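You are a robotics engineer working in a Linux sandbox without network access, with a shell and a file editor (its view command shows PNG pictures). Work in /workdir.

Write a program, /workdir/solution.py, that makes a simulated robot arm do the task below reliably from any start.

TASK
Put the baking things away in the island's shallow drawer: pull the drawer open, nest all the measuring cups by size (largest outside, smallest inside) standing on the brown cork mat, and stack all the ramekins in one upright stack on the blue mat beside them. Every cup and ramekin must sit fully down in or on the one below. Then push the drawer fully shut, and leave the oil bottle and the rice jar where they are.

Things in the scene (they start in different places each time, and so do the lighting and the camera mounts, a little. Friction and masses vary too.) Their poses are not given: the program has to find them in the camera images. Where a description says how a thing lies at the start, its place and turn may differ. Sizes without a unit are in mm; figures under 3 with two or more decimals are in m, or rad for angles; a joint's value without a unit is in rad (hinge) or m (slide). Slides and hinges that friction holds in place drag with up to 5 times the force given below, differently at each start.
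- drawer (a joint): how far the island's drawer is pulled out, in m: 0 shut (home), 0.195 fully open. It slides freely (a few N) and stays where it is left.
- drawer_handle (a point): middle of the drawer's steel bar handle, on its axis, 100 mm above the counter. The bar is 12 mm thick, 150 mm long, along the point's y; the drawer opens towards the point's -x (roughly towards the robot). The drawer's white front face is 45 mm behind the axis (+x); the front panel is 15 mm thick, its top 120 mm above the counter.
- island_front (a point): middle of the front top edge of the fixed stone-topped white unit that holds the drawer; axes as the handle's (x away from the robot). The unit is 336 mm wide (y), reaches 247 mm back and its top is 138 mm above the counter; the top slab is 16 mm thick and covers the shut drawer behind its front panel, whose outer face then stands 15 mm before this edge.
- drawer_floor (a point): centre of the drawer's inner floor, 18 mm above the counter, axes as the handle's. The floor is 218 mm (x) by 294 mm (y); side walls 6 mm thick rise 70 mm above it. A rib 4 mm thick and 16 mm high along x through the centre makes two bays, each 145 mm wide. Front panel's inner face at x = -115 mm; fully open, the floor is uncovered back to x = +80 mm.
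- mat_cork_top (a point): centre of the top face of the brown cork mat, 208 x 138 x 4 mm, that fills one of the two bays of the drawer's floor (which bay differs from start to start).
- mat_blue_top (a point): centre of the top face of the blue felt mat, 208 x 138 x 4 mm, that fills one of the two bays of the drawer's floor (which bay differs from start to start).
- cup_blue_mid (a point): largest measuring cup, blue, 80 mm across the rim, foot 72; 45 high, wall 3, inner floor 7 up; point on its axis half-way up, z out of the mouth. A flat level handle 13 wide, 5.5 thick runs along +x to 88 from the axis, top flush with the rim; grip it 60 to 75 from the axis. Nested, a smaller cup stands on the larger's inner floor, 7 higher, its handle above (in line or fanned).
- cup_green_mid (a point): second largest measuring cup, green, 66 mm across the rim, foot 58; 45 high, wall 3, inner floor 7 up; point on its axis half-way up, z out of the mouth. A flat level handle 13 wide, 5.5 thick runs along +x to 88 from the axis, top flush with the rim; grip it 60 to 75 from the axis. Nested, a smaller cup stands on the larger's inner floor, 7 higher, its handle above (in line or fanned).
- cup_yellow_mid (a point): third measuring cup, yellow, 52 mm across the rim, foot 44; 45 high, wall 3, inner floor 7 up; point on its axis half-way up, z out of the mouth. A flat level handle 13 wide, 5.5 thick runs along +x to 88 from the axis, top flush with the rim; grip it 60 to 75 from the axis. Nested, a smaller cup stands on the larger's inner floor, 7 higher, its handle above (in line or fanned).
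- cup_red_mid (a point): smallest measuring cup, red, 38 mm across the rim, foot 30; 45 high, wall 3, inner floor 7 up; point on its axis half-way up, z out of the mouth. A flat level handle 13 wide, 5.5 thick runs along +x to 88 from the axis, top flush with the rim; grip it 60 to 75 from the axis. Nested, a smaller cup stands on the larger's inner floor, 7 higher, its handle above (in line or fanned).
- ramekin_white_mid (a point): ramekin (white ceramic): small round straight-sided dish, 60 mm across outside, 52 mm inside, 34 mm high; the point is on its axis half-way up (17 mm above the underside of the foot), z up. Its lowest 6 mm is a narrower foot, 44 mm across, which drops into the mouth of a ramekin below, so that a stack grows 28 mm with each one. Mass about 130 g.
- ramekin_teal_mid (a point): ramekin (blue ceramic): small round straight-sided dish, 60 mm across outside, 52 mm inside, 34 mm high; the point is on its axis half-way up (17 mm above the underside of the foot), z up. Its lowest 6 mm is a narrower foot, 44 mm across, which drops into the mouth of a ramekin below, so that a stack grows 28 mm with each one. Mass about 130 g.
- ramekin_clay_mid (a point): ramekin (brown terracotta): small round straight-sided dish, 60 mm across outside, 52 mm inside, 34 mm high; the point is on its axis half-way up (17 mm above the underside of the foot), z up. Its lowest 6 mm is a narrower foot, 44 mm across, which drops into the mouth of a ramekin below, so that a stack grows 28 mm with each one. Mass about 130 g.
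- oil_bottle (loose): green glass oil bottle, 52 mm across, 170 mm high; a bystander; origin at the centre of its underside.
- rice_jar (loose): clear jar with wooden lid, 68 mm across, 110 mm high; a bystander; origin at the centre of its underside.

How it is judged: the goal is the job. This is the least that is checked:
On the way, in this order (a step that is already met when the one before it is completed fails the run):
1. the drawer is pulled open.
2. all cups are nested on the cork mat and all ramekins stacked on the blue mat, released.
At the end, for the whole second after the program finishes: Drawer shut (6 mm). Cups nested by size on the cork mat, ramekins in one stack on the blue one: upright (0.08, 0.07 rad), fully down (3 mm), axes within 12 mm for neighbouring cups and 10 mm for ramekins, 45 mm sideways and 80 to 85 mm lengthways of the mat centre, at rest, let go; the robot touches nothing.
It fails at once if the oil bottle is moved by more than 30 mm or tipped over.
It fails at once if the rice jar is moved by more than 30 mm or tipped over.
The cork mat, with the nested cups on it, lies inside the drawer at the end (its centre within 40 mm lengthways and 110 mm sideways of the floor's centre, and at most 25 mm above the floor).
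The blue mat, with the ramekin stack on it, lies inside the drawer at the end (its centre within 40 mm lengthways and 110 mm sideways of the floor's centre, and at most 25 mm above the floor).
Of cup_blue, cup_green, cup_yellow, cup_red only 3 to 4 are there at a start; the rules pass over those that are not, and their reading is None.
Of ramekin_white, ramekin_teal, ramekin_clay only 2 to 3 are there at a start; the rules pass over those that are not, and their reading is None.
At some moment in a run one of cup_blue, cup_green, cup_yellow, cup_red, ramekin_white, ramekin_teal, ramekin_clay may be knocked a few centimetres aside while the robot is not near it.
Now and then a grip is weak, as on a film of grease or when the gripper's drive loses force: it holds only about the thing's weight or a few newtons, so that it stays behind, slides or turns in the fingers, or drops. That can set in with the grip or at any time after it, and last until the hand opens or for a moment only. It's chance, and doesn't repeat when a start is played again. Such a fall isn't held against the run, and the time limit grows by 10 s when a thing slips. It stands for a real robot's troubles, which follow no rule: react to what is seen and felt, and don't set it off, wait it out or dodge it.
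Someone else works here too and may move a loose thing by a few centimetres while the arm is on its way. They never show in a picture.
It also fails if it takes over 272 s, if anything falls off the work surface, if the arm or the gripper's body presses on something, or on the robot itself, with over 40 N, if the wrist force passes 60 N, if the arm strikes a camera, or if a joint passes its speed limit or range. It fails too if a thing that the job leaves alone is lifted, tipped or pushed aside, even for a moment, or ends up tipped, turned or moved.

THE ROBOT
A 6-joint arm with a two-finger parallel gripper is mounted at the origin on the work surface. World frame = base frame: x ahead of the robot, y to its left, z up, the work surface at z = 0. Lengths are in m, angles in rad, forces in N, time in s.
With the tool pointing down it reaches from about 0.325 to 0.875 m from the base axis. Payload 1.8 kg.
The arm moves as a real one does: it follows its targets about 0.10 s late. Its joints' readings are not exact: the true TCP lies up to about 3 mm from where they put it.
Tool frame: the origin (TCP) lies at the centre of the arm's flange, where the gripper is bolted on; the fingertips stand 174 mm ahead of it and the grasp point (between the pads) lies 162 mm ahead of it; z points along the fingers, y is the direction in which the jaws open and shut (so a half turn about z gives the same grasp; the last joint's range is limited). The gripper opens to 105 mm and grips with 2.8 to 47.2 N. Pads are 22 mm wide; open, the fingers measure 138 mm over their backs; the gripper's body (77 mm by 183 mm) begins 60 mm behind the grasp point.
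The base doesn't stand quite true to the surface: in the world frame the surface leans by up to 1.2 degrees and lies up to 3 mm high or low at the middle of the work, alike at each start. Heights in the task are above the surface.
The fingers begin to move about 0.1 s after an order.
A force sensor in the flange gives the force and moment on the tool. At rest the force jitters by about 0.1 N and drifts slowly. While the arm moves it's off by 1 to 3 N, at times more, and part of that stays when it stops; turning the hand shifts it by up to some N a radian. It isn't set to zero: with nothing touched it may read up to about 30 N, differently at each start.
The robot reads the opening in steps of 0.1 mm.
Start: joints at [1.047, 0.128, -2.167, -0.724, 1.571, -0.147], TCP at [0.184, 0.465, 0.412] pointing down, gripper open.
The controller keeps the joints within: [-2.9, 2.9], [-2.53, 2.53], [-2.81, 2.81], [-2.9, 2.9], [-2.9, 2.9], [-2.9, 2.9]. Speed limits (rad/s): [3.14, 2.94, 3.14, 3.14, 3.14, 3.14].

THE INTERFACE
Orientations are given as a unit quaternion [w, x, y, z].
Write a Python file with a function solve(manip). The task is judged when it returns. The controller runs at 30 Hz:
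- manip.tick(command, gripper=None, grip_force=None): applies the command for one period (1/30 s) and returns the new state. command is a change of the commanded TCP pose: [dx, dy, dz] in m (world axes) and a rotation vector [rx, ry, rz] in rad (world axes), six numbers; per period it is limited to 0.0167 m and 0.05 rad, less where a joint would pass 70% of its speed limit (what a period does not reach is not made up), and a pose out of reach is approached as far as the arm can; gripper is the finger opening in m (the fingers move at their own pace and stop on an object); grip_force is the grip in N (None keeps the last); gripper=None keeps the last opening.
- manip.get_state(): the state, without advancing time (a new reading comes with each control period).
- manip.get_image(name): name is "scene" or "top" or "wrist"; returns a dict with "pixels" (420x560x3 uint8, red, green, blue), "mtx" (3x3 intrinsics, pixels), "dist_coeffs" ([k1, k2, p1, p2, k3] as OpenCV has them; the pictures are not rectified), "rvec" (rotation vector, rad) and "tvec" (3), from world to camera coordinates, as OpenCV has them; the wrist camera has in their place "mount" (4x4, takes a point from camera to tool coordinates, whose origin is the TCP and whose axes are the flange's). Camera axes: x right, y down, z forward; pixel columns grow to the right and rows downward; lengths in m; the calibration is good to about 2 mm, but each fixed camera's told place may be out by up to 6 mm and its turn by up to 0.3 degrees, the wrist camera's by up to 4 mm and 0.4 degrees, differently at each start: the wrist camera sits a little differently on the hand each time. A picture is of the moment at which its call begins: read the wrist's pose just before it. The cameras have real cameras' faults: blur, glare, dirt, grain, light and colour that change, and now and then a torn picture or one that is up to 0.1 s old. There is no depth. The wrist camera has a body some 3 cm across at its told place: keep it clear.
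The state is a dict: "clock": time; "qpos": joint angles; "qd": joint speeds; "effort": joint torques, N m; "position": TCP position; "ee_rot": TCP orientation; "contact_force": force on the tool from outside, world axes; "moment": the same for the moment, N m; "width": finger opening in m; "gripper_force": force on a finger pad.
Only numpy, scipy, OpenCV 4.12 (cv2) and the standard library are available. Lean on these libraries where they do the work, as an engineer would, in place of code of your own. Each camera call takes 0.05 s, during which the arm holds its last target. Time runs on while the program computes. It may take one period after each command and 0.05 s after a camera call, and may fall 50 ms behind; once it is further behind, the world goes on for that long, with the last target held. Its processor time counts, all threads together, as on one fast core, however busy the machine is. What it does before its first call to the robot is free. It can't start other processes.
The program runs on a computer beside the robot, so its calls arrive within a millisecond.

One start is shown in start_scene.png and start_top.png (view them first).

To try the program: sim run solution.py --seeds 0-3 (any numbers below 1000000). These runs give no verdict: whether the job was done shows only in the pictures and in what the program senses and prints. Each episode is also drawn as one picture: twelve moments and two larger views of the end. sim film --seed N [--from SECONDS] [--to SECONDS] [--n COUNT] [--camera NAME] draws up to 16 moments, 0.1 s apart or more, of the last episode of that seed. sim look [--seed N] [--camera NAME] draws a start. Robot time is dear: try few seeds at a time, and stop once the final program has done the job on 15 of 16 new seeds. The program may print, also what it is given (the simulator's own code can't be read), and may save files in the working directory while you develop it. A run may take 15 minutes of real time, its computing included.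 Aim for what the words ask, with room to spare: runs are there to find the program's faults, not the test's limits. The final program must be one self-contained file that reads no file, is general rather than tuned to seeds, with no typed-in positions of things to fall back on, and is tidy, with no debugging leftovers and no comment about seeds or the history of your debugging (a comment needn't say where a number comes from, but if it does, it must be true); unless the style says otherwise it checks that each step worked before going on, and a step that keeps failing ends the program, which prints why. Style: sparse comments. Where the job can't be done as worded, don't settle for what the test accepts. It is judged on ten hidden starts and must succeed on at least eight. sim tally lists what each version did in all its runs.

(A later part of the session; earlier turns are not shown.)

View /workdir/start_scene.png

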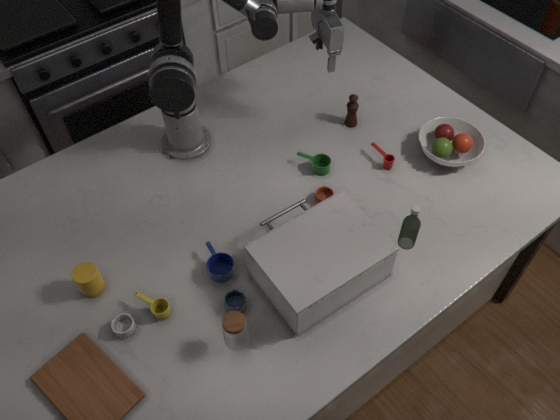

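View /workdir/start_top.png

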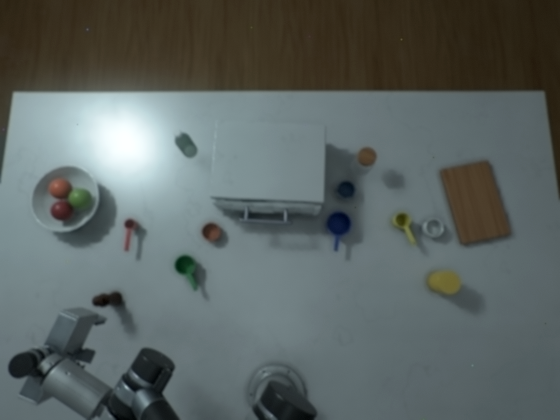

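Call bash:
```json
{"restart": true}
```

```bash
cd /workdir; ls -l solution.py; md5sum solution.py; python3 -m pyflakes solution.py; awk 'length>120' solution.py; grep -n -i "debug\|print(\|seed\|open(\|pickle" solution.py; grep -n "#" solution.py | grep -v -e "# --"; grep -c out_of_sight solution.py; ls -t pics | head -8; pgrep -af "sim run"; timeout 30 sim tally | tail -25 | cut -c1-260
```

```text
-rw-r--r-- 1 agent agent 74934 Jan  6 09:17 solution.py
2245256191939a937248bf5c15360631  solution.py
835:        print(f"{self.arm.state['clock']:6.1f} s  {text}")
1596:        print(f"stopped: {failure}")
25:GLARE = 0.11  # the saturation that glare may leave of a cup's colour
124:# The island's frame lies on the counter under the middle of the shut drawer's handle.
138:    at: np.ndarray  # rim centre x, y, z and the handle's heading
141:    blocked: tuple = ()  # hands that met something on their way to the item
620:        speed = min(speed, max(0.17, 1.7 * (nearest - 0.2)))  # the folded arm's joints turn fast
716:    if hand[4]:  # a leaning hand can meet a column below its top
739:    held: np.ndarray  # the item's pose relative to the fingertips
832:        self.stacks = {True: [], False: []}  # by Kind.cup, bottom first
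1467:                # The first cup's handle points aside, leaving the other side to the next.
2
m.png
part_14_100.png
part_13_206.png
part_12_205.png
part_11_204.png
m1.png
part_10_203.png
part_9_202.png
versions 1-12: 46 runs
version 13, dev1.py: 4 runs, on seeds 4,7,9,11; peak wrist force 38 N, highest fall 123 mm, largest shift of a thing to be left alone 0 mm
version 14, dev1.py: 4 runs, on seeds 7,9,11-12; peak wrist force 38 N, highest fall 122 mm, largest shift of a thing to be left alone 0 mm
version 15, dev1.py: 4 runs, on seeds 4-5,12-13; peak wrist force 38 N, highest fall 130 mm, largest shift of a thing to be left alone 0 mm
version 16, solution.py: 8 runs, on seeds 100-107; peak wrist force 39 N, highest fall 0 mm, largest shift of a thing to be left alone 0 mm
version 17, dev.py: 1 runs, on seeds 100; peak wrist force 34 N, highest fall 0 mm, largest shift of a thing to be left alone 0 mm
version 18, g.py: 1 runs, on seeds 100; peak wrist force 2 N, highest fall 0 mm, largest shift of a thing to be left alone 0 mm
version 19, dev.py: 2 runs, on seeds 15,100; peak wrist force 38 N, highest fall 0 mm, largest shift of a thing to be left alone 0 mm
version 20, solution.py: 4 runs, on seeds 100,108-110; peak wrist force 36 N, highest fall 0 mm, largest shift of a thing to be left alone 0 mm
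version 21, dev1.py: 1 runs, on seeds 100; peak wrist force 34 N, highest fall 0 mm, largest shift of a thing to be left alone 0 mm
version 22, dev.py: 1 runs, on seeds 110; peak wrist force 35 N, highest fall 0 mm, largest shift of a thing to be left alone 0 mm
version 23, solution.py: 4 runs, on seeds 100,110-112; peak wrist force 36 N, highest fall 1 mm, largest shift of a thing to be left alone 0 mm
version 24, solution.py as it stands: 13 runs, on seeds 100,200-211; peak wrist force 38 N, highest fall 0 mm, largest shift of a thing to be left alone 0 mm
```

```bash
cd /workdir && (timeout 540 sim run solution.py --seeds 212-215 > last.txt 2>&1 &) ; grep -rl "seed 207" /tmp/bash_jobs.* 2>/dev/null | while read f; do echo $f; cut -c1-200 $f; done; ls -l pics | grep -E "_(20[7-9]|21[0-5])\.png"; timeout 20 sim tally --help 2>&1 | head -12
```

```text
usage: sim tally [-h] [program]

positional arguments:
  program

options:
  -h, --help  show this help message and exit
```

```bash
cd /workdir && for s in 207 208 209 210 211; do timeout 25 sim film --seed $s --n 8 --camera top 2>&1 | tail -2 | cut -c1-200; done; cat last.txt
```

```text
picture: /workdir/pics/part_15_207.png
picture: /workdir/pics/part_16_208.png
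picture: /workdir/pics/part_17_209.png
picture: /workdir/pics/part_18_210.png
picture: /workdir/pics/part_19_211.png
```

```bash
cd /workdir && python3 - <<'X'
import cv2,numpy as np
ims=[cv2.imread(f'pics/part_{15+i}_{207+i}.png') for i in range(5)]; print(ims[0].shape)
cv2.imwrite('pics/m.png',np.vstack([cv2.resize(i,(1600,int(i.shape[0]*1600/i.shape[1])))[-int(i.shape[0]*1600/i.shape[1])//2:] for i in ims]))
X
```

View /workdir/pics/m.png

```text
(900, 1200, 3)
```

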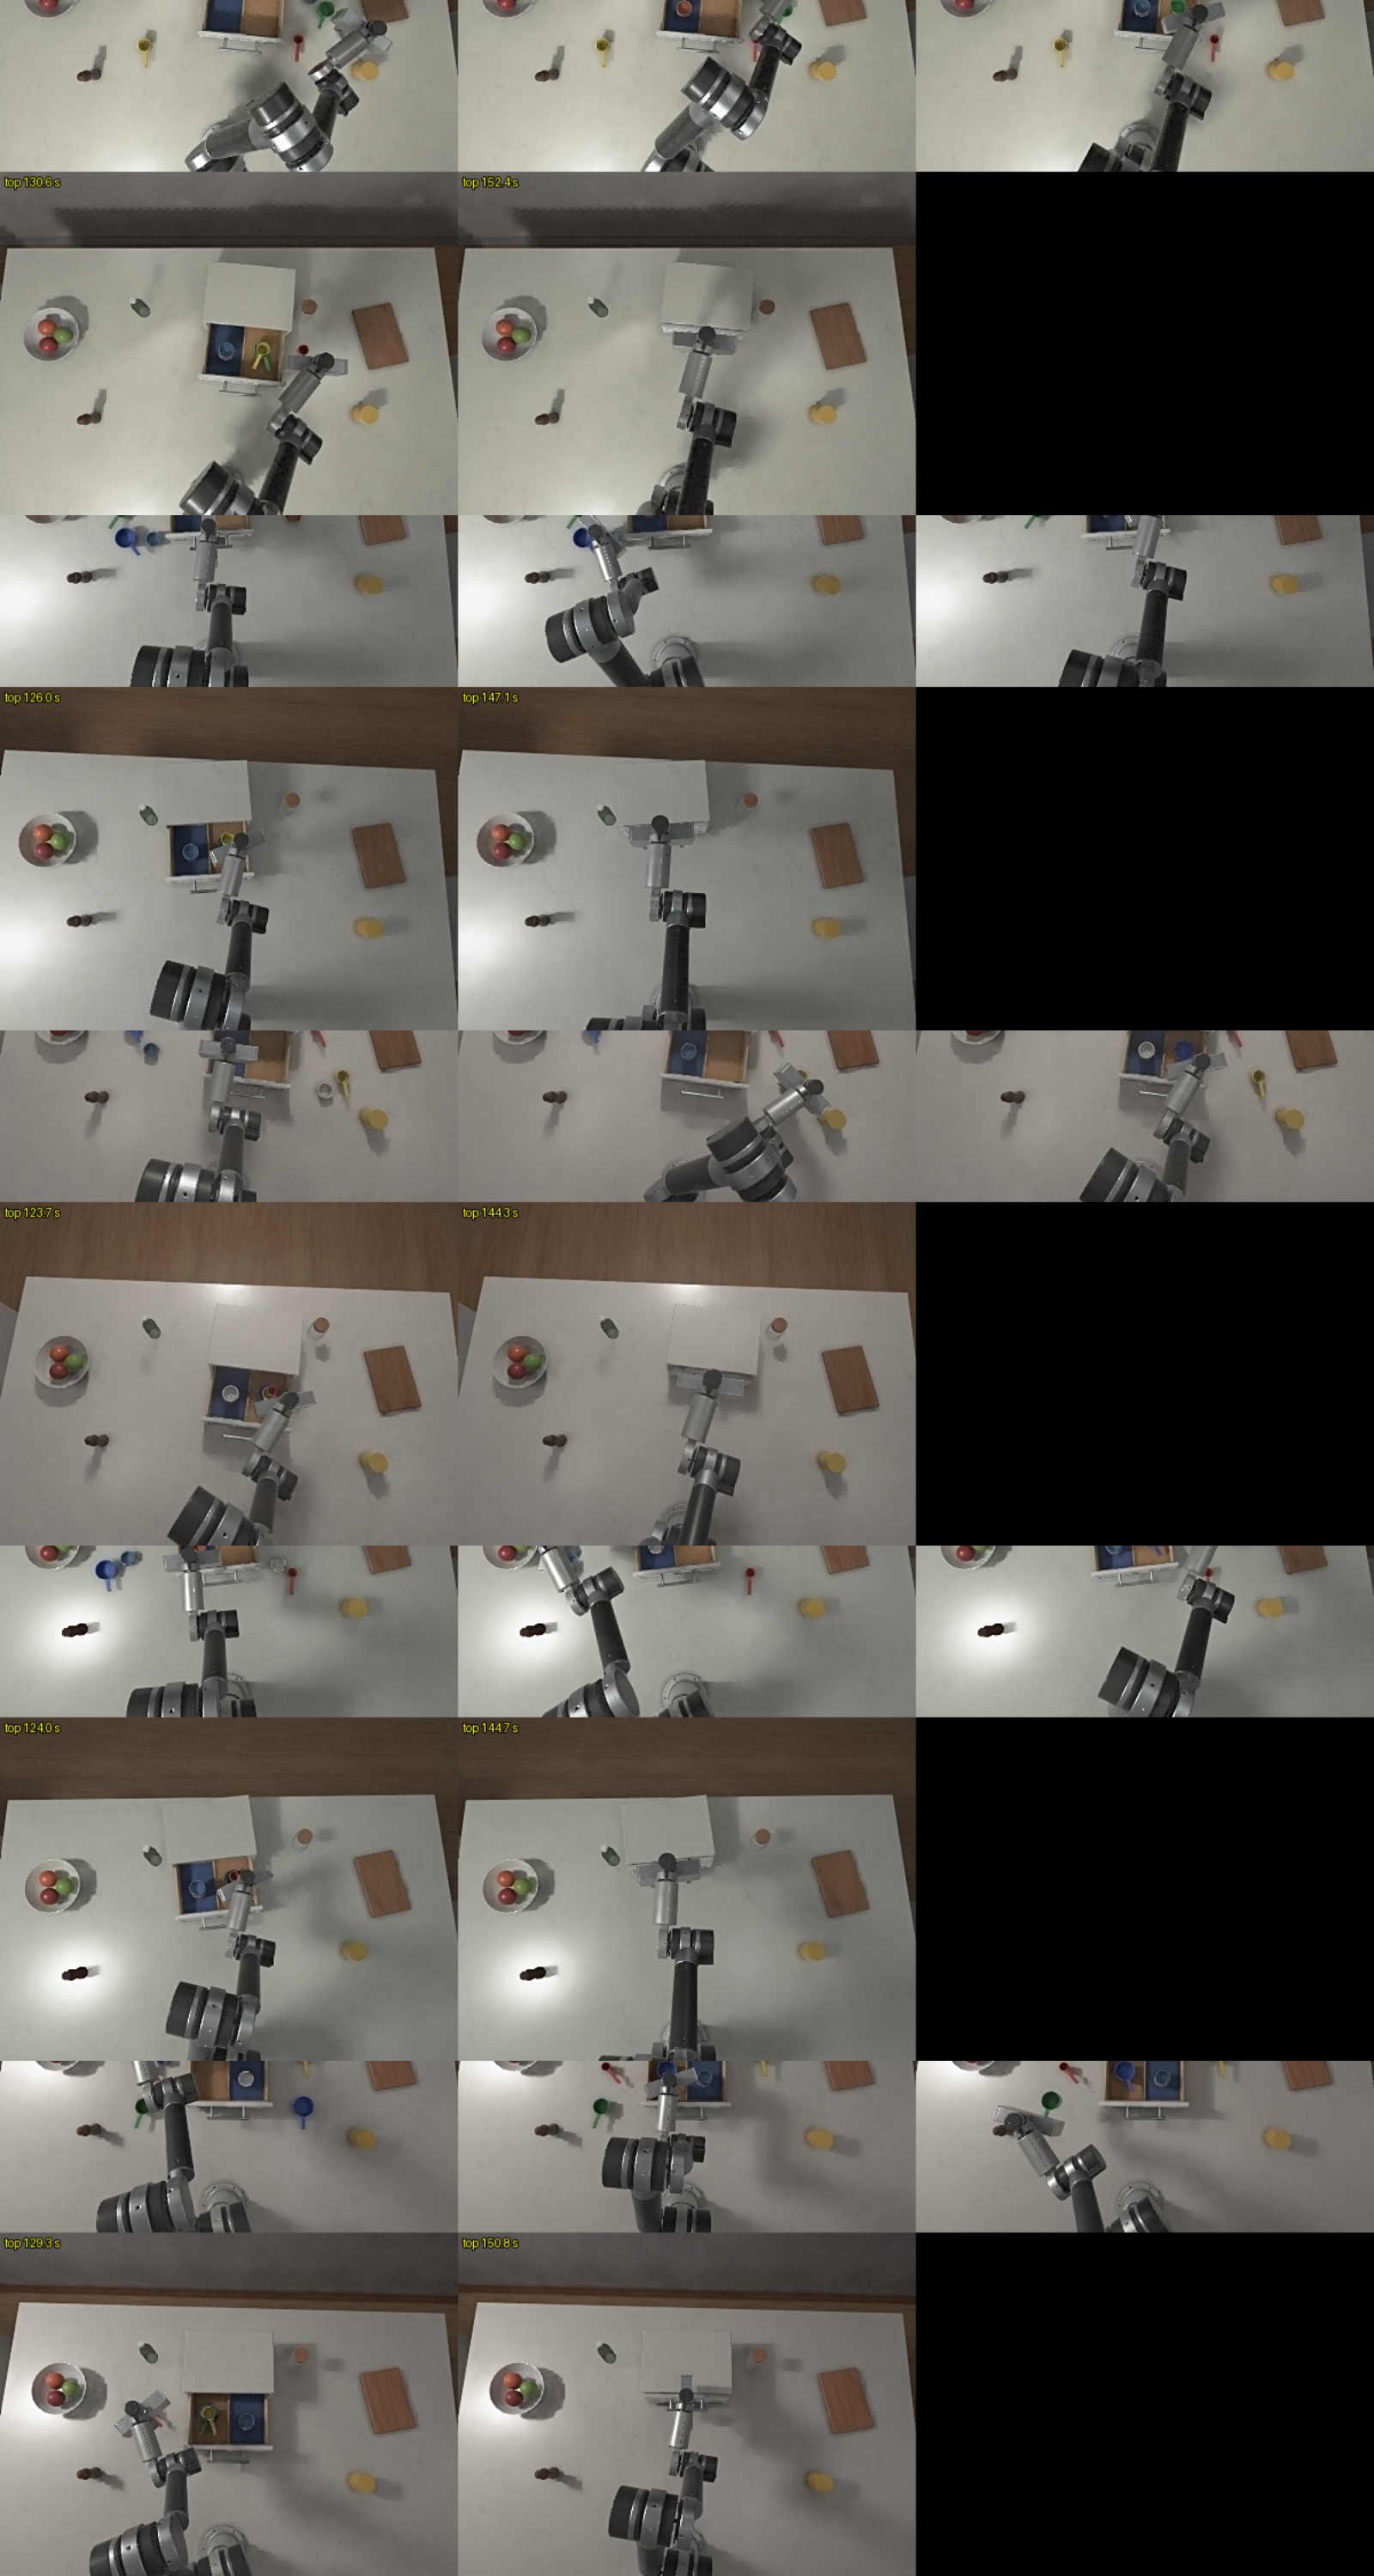

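```bash
cd /workdir && cat > chk2.py <<'X'
import sys,subprocess,cv2,numpy as np
rows=[]
for a in sys.argv[1:]:
    s,t0,t1=a.split(':')
    f=subprocess.run(f'sim film --seed {s} --from {t0} --to {t1} --n 4 --camera wrist',shell=True,capture_output=True,text=True).stdout.split()[-1]
    w=cv2.imread(f); im=cv2.resize(np.hstack([w[:450],w[450:900]]),(1800,338)); cv2.putText(im,s,(10,60),0,1.2,(0,255,255),2); rows.append(im)
cv2.imwrite('pics/m.png',np.vstack(rows))
X
timeout 100 python3 chk2.py 207:136.5:139.2 208:131.2:133.9 209:128.4:131.1 210:128.8:131.5 211:139:150.8; cut -c1-200 last.txt
```

View /workdir/pics/m.png

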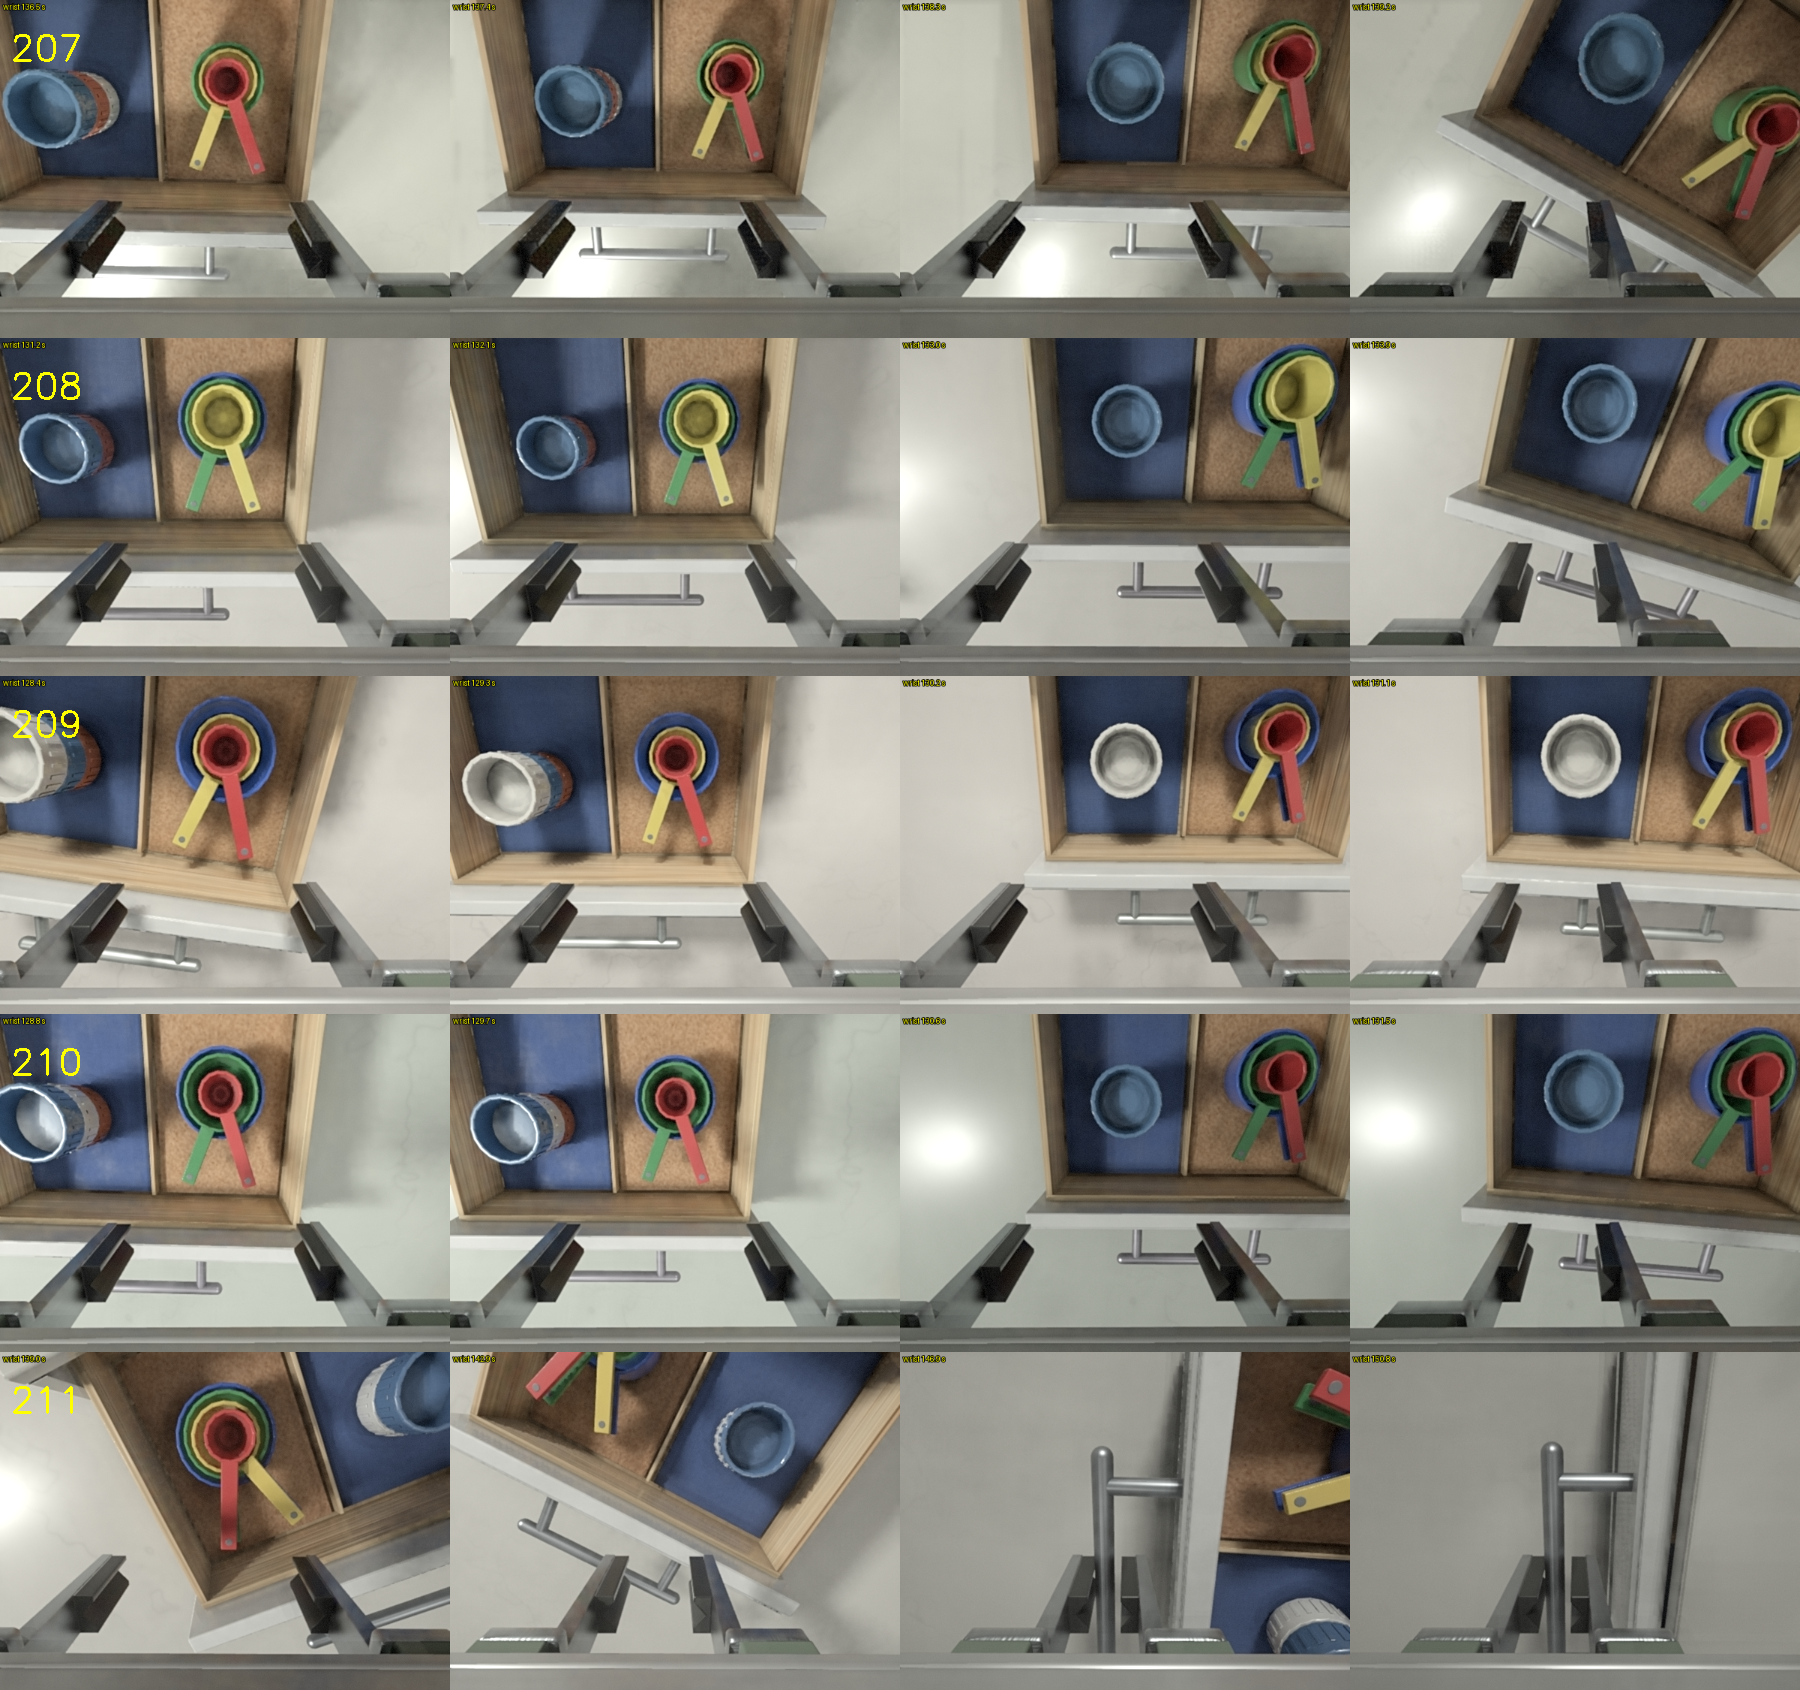

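```bash
cd /workdir && for i in $(seq 84); do pgrep -f "seeds 212-215" >/dev/null && ! grep -q " run$" last.txt || break; sleep 5; done; cut -c1-200 last.txt; (timeout 270 sim run solution.py --seeds 211 > last2.txt 2>&1 &)
```

```bash
cd /workdir && sleep 5; cut -c1-200 last.txt; ps -eo pid,etimes,args | grep "[s]im run" | cut -c1-150; timeout 15 sim tally | tail -1 | cut -c1-220; for s in 212 213 214 215; do timeout 12 sim film --seed $s --n 6 --camera top 2>&1 | tail -1 | cut -c1-150; done
```

```text
 7543      12 timeout 270 sim run solution.py --seeds 211
version 24, solution.py as it stands: 17 runs, on seeds 100,200-215; peak wrist force 38 N, highest fall 0 mm, largest shift of a thing to be left alone 0 mm
picture: /workdir/pics/part_25_212.png
picture: /workdir/pics/part_26_213.png
picture: /workdir/pics/part_27_214.png
picture: /workdir/pics/part_28_215.png
```

```bash
cd /workdir && python3 - <<'X'
import cv2,numpy as np
ims=[cv2.imread(f'pics/part_{25+i}_{212+i}.png') for i in range(4)]
cv2.imwrite('pics/m.png',np.vstack([cv2.resize(i[i.shape[0]//2:],(1600,int(i.shape[0]*800/i.shape[1]))) for i in ims]))
X
```

View /workdir/pics/m.png

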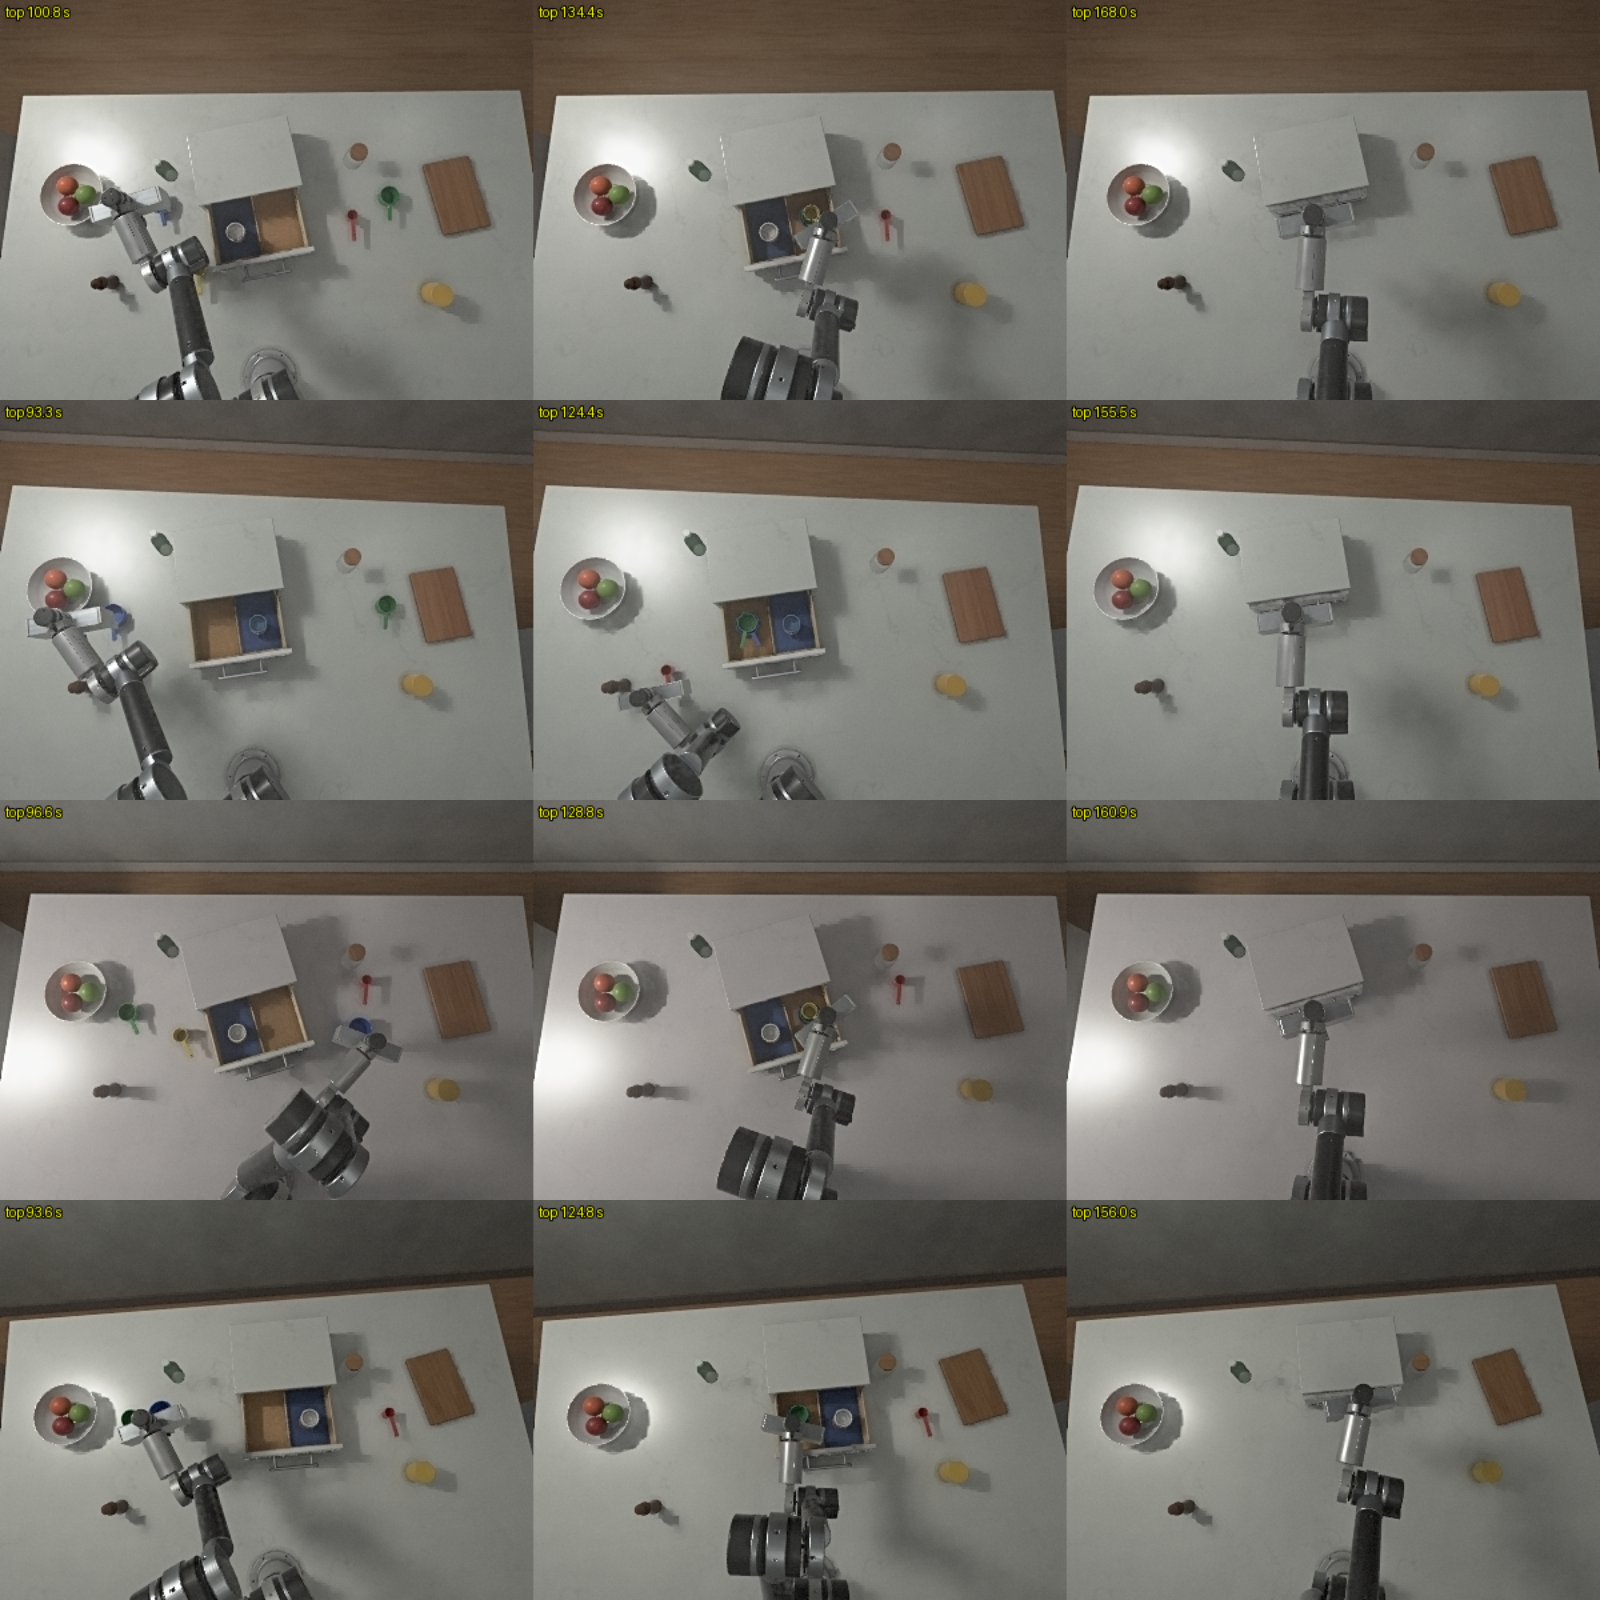

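```bash
cd /workdir && timeout 60 python3 chk2.py 212:152.1:154.8 213:139.6:142.3 214:145:147.7 215:140.5:143.2; for i in $(seq 24); do [ -s last2.txt ] && break; sleep 5; done; cut -c1-200 last2.txt; cut -c1-200 last.txt; md5sum solution.py
```

View /workdir/pics/m.png

```text
2245256191939a937248bf5c15360631  solution.py
```

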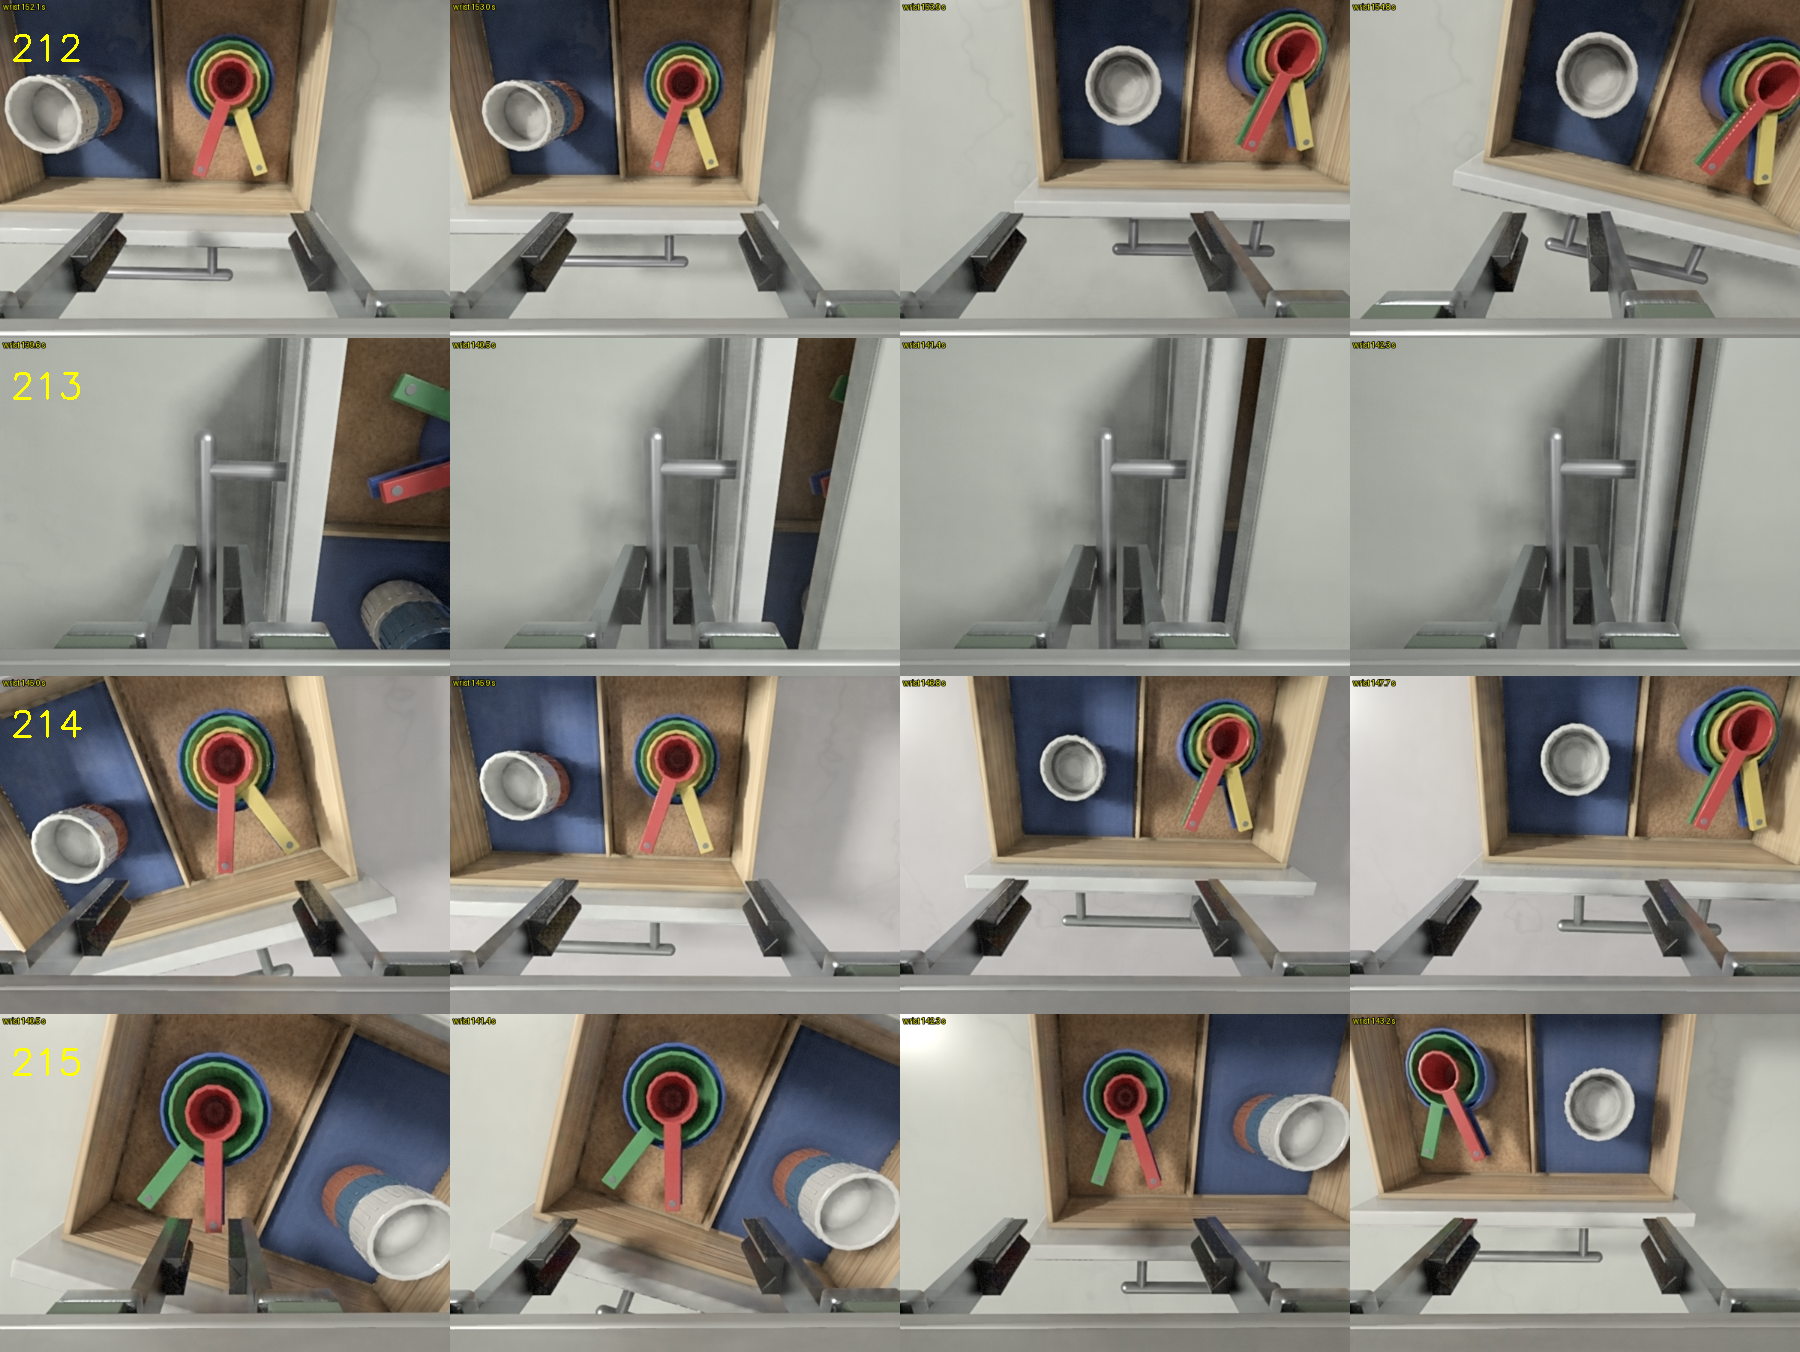

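```bash
cd /workdir && timeout 30 python3 chk2.py 213:132.5:135.2 213:143.5:155.4; for i in $(seq 9); do [ -s last2.txt ] && break; sleep 4; done; cut -c1-200 last2.txt
```

View /workdir/pics/m.png

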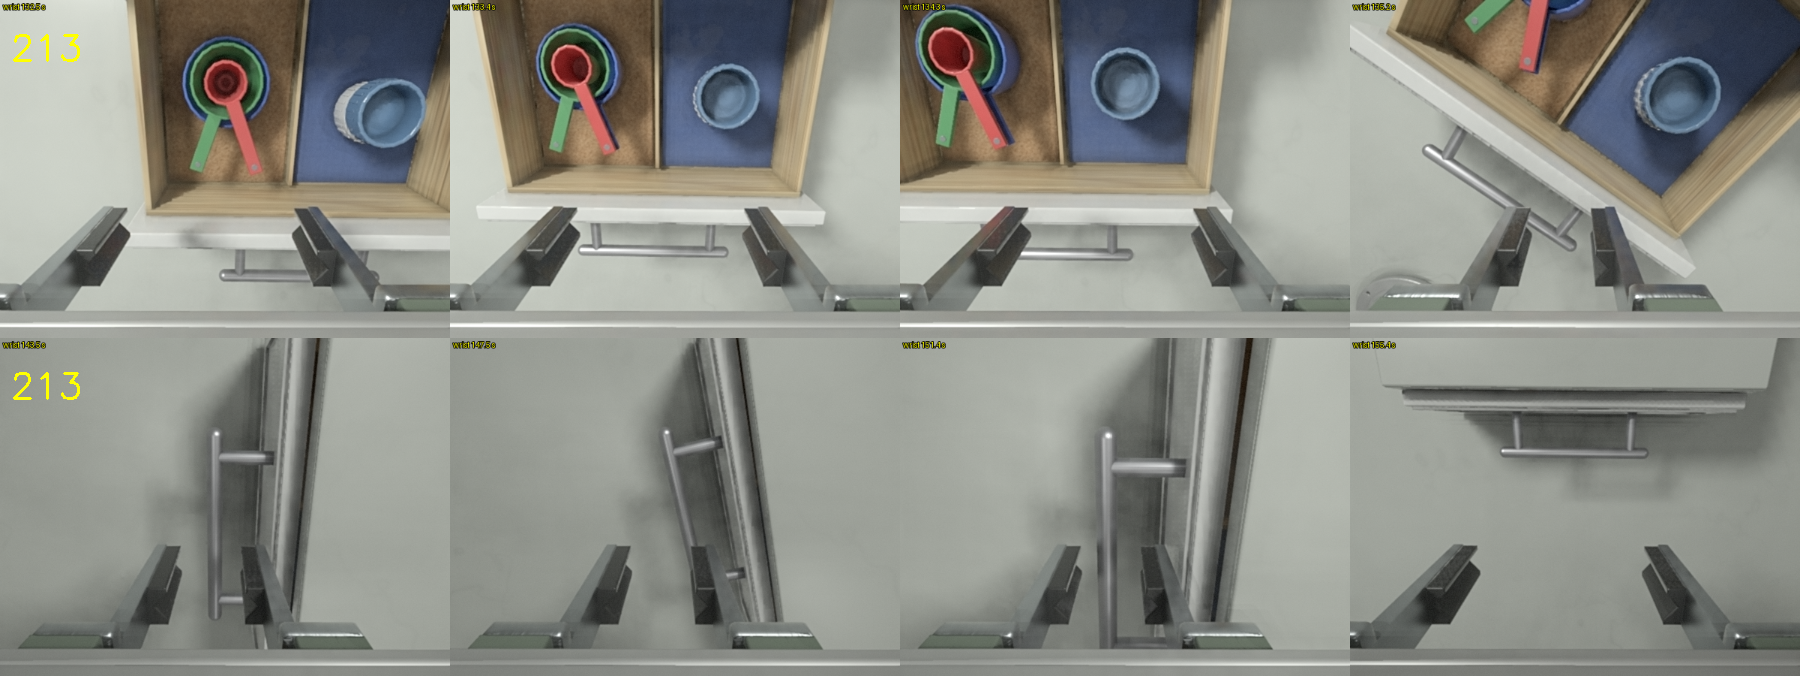

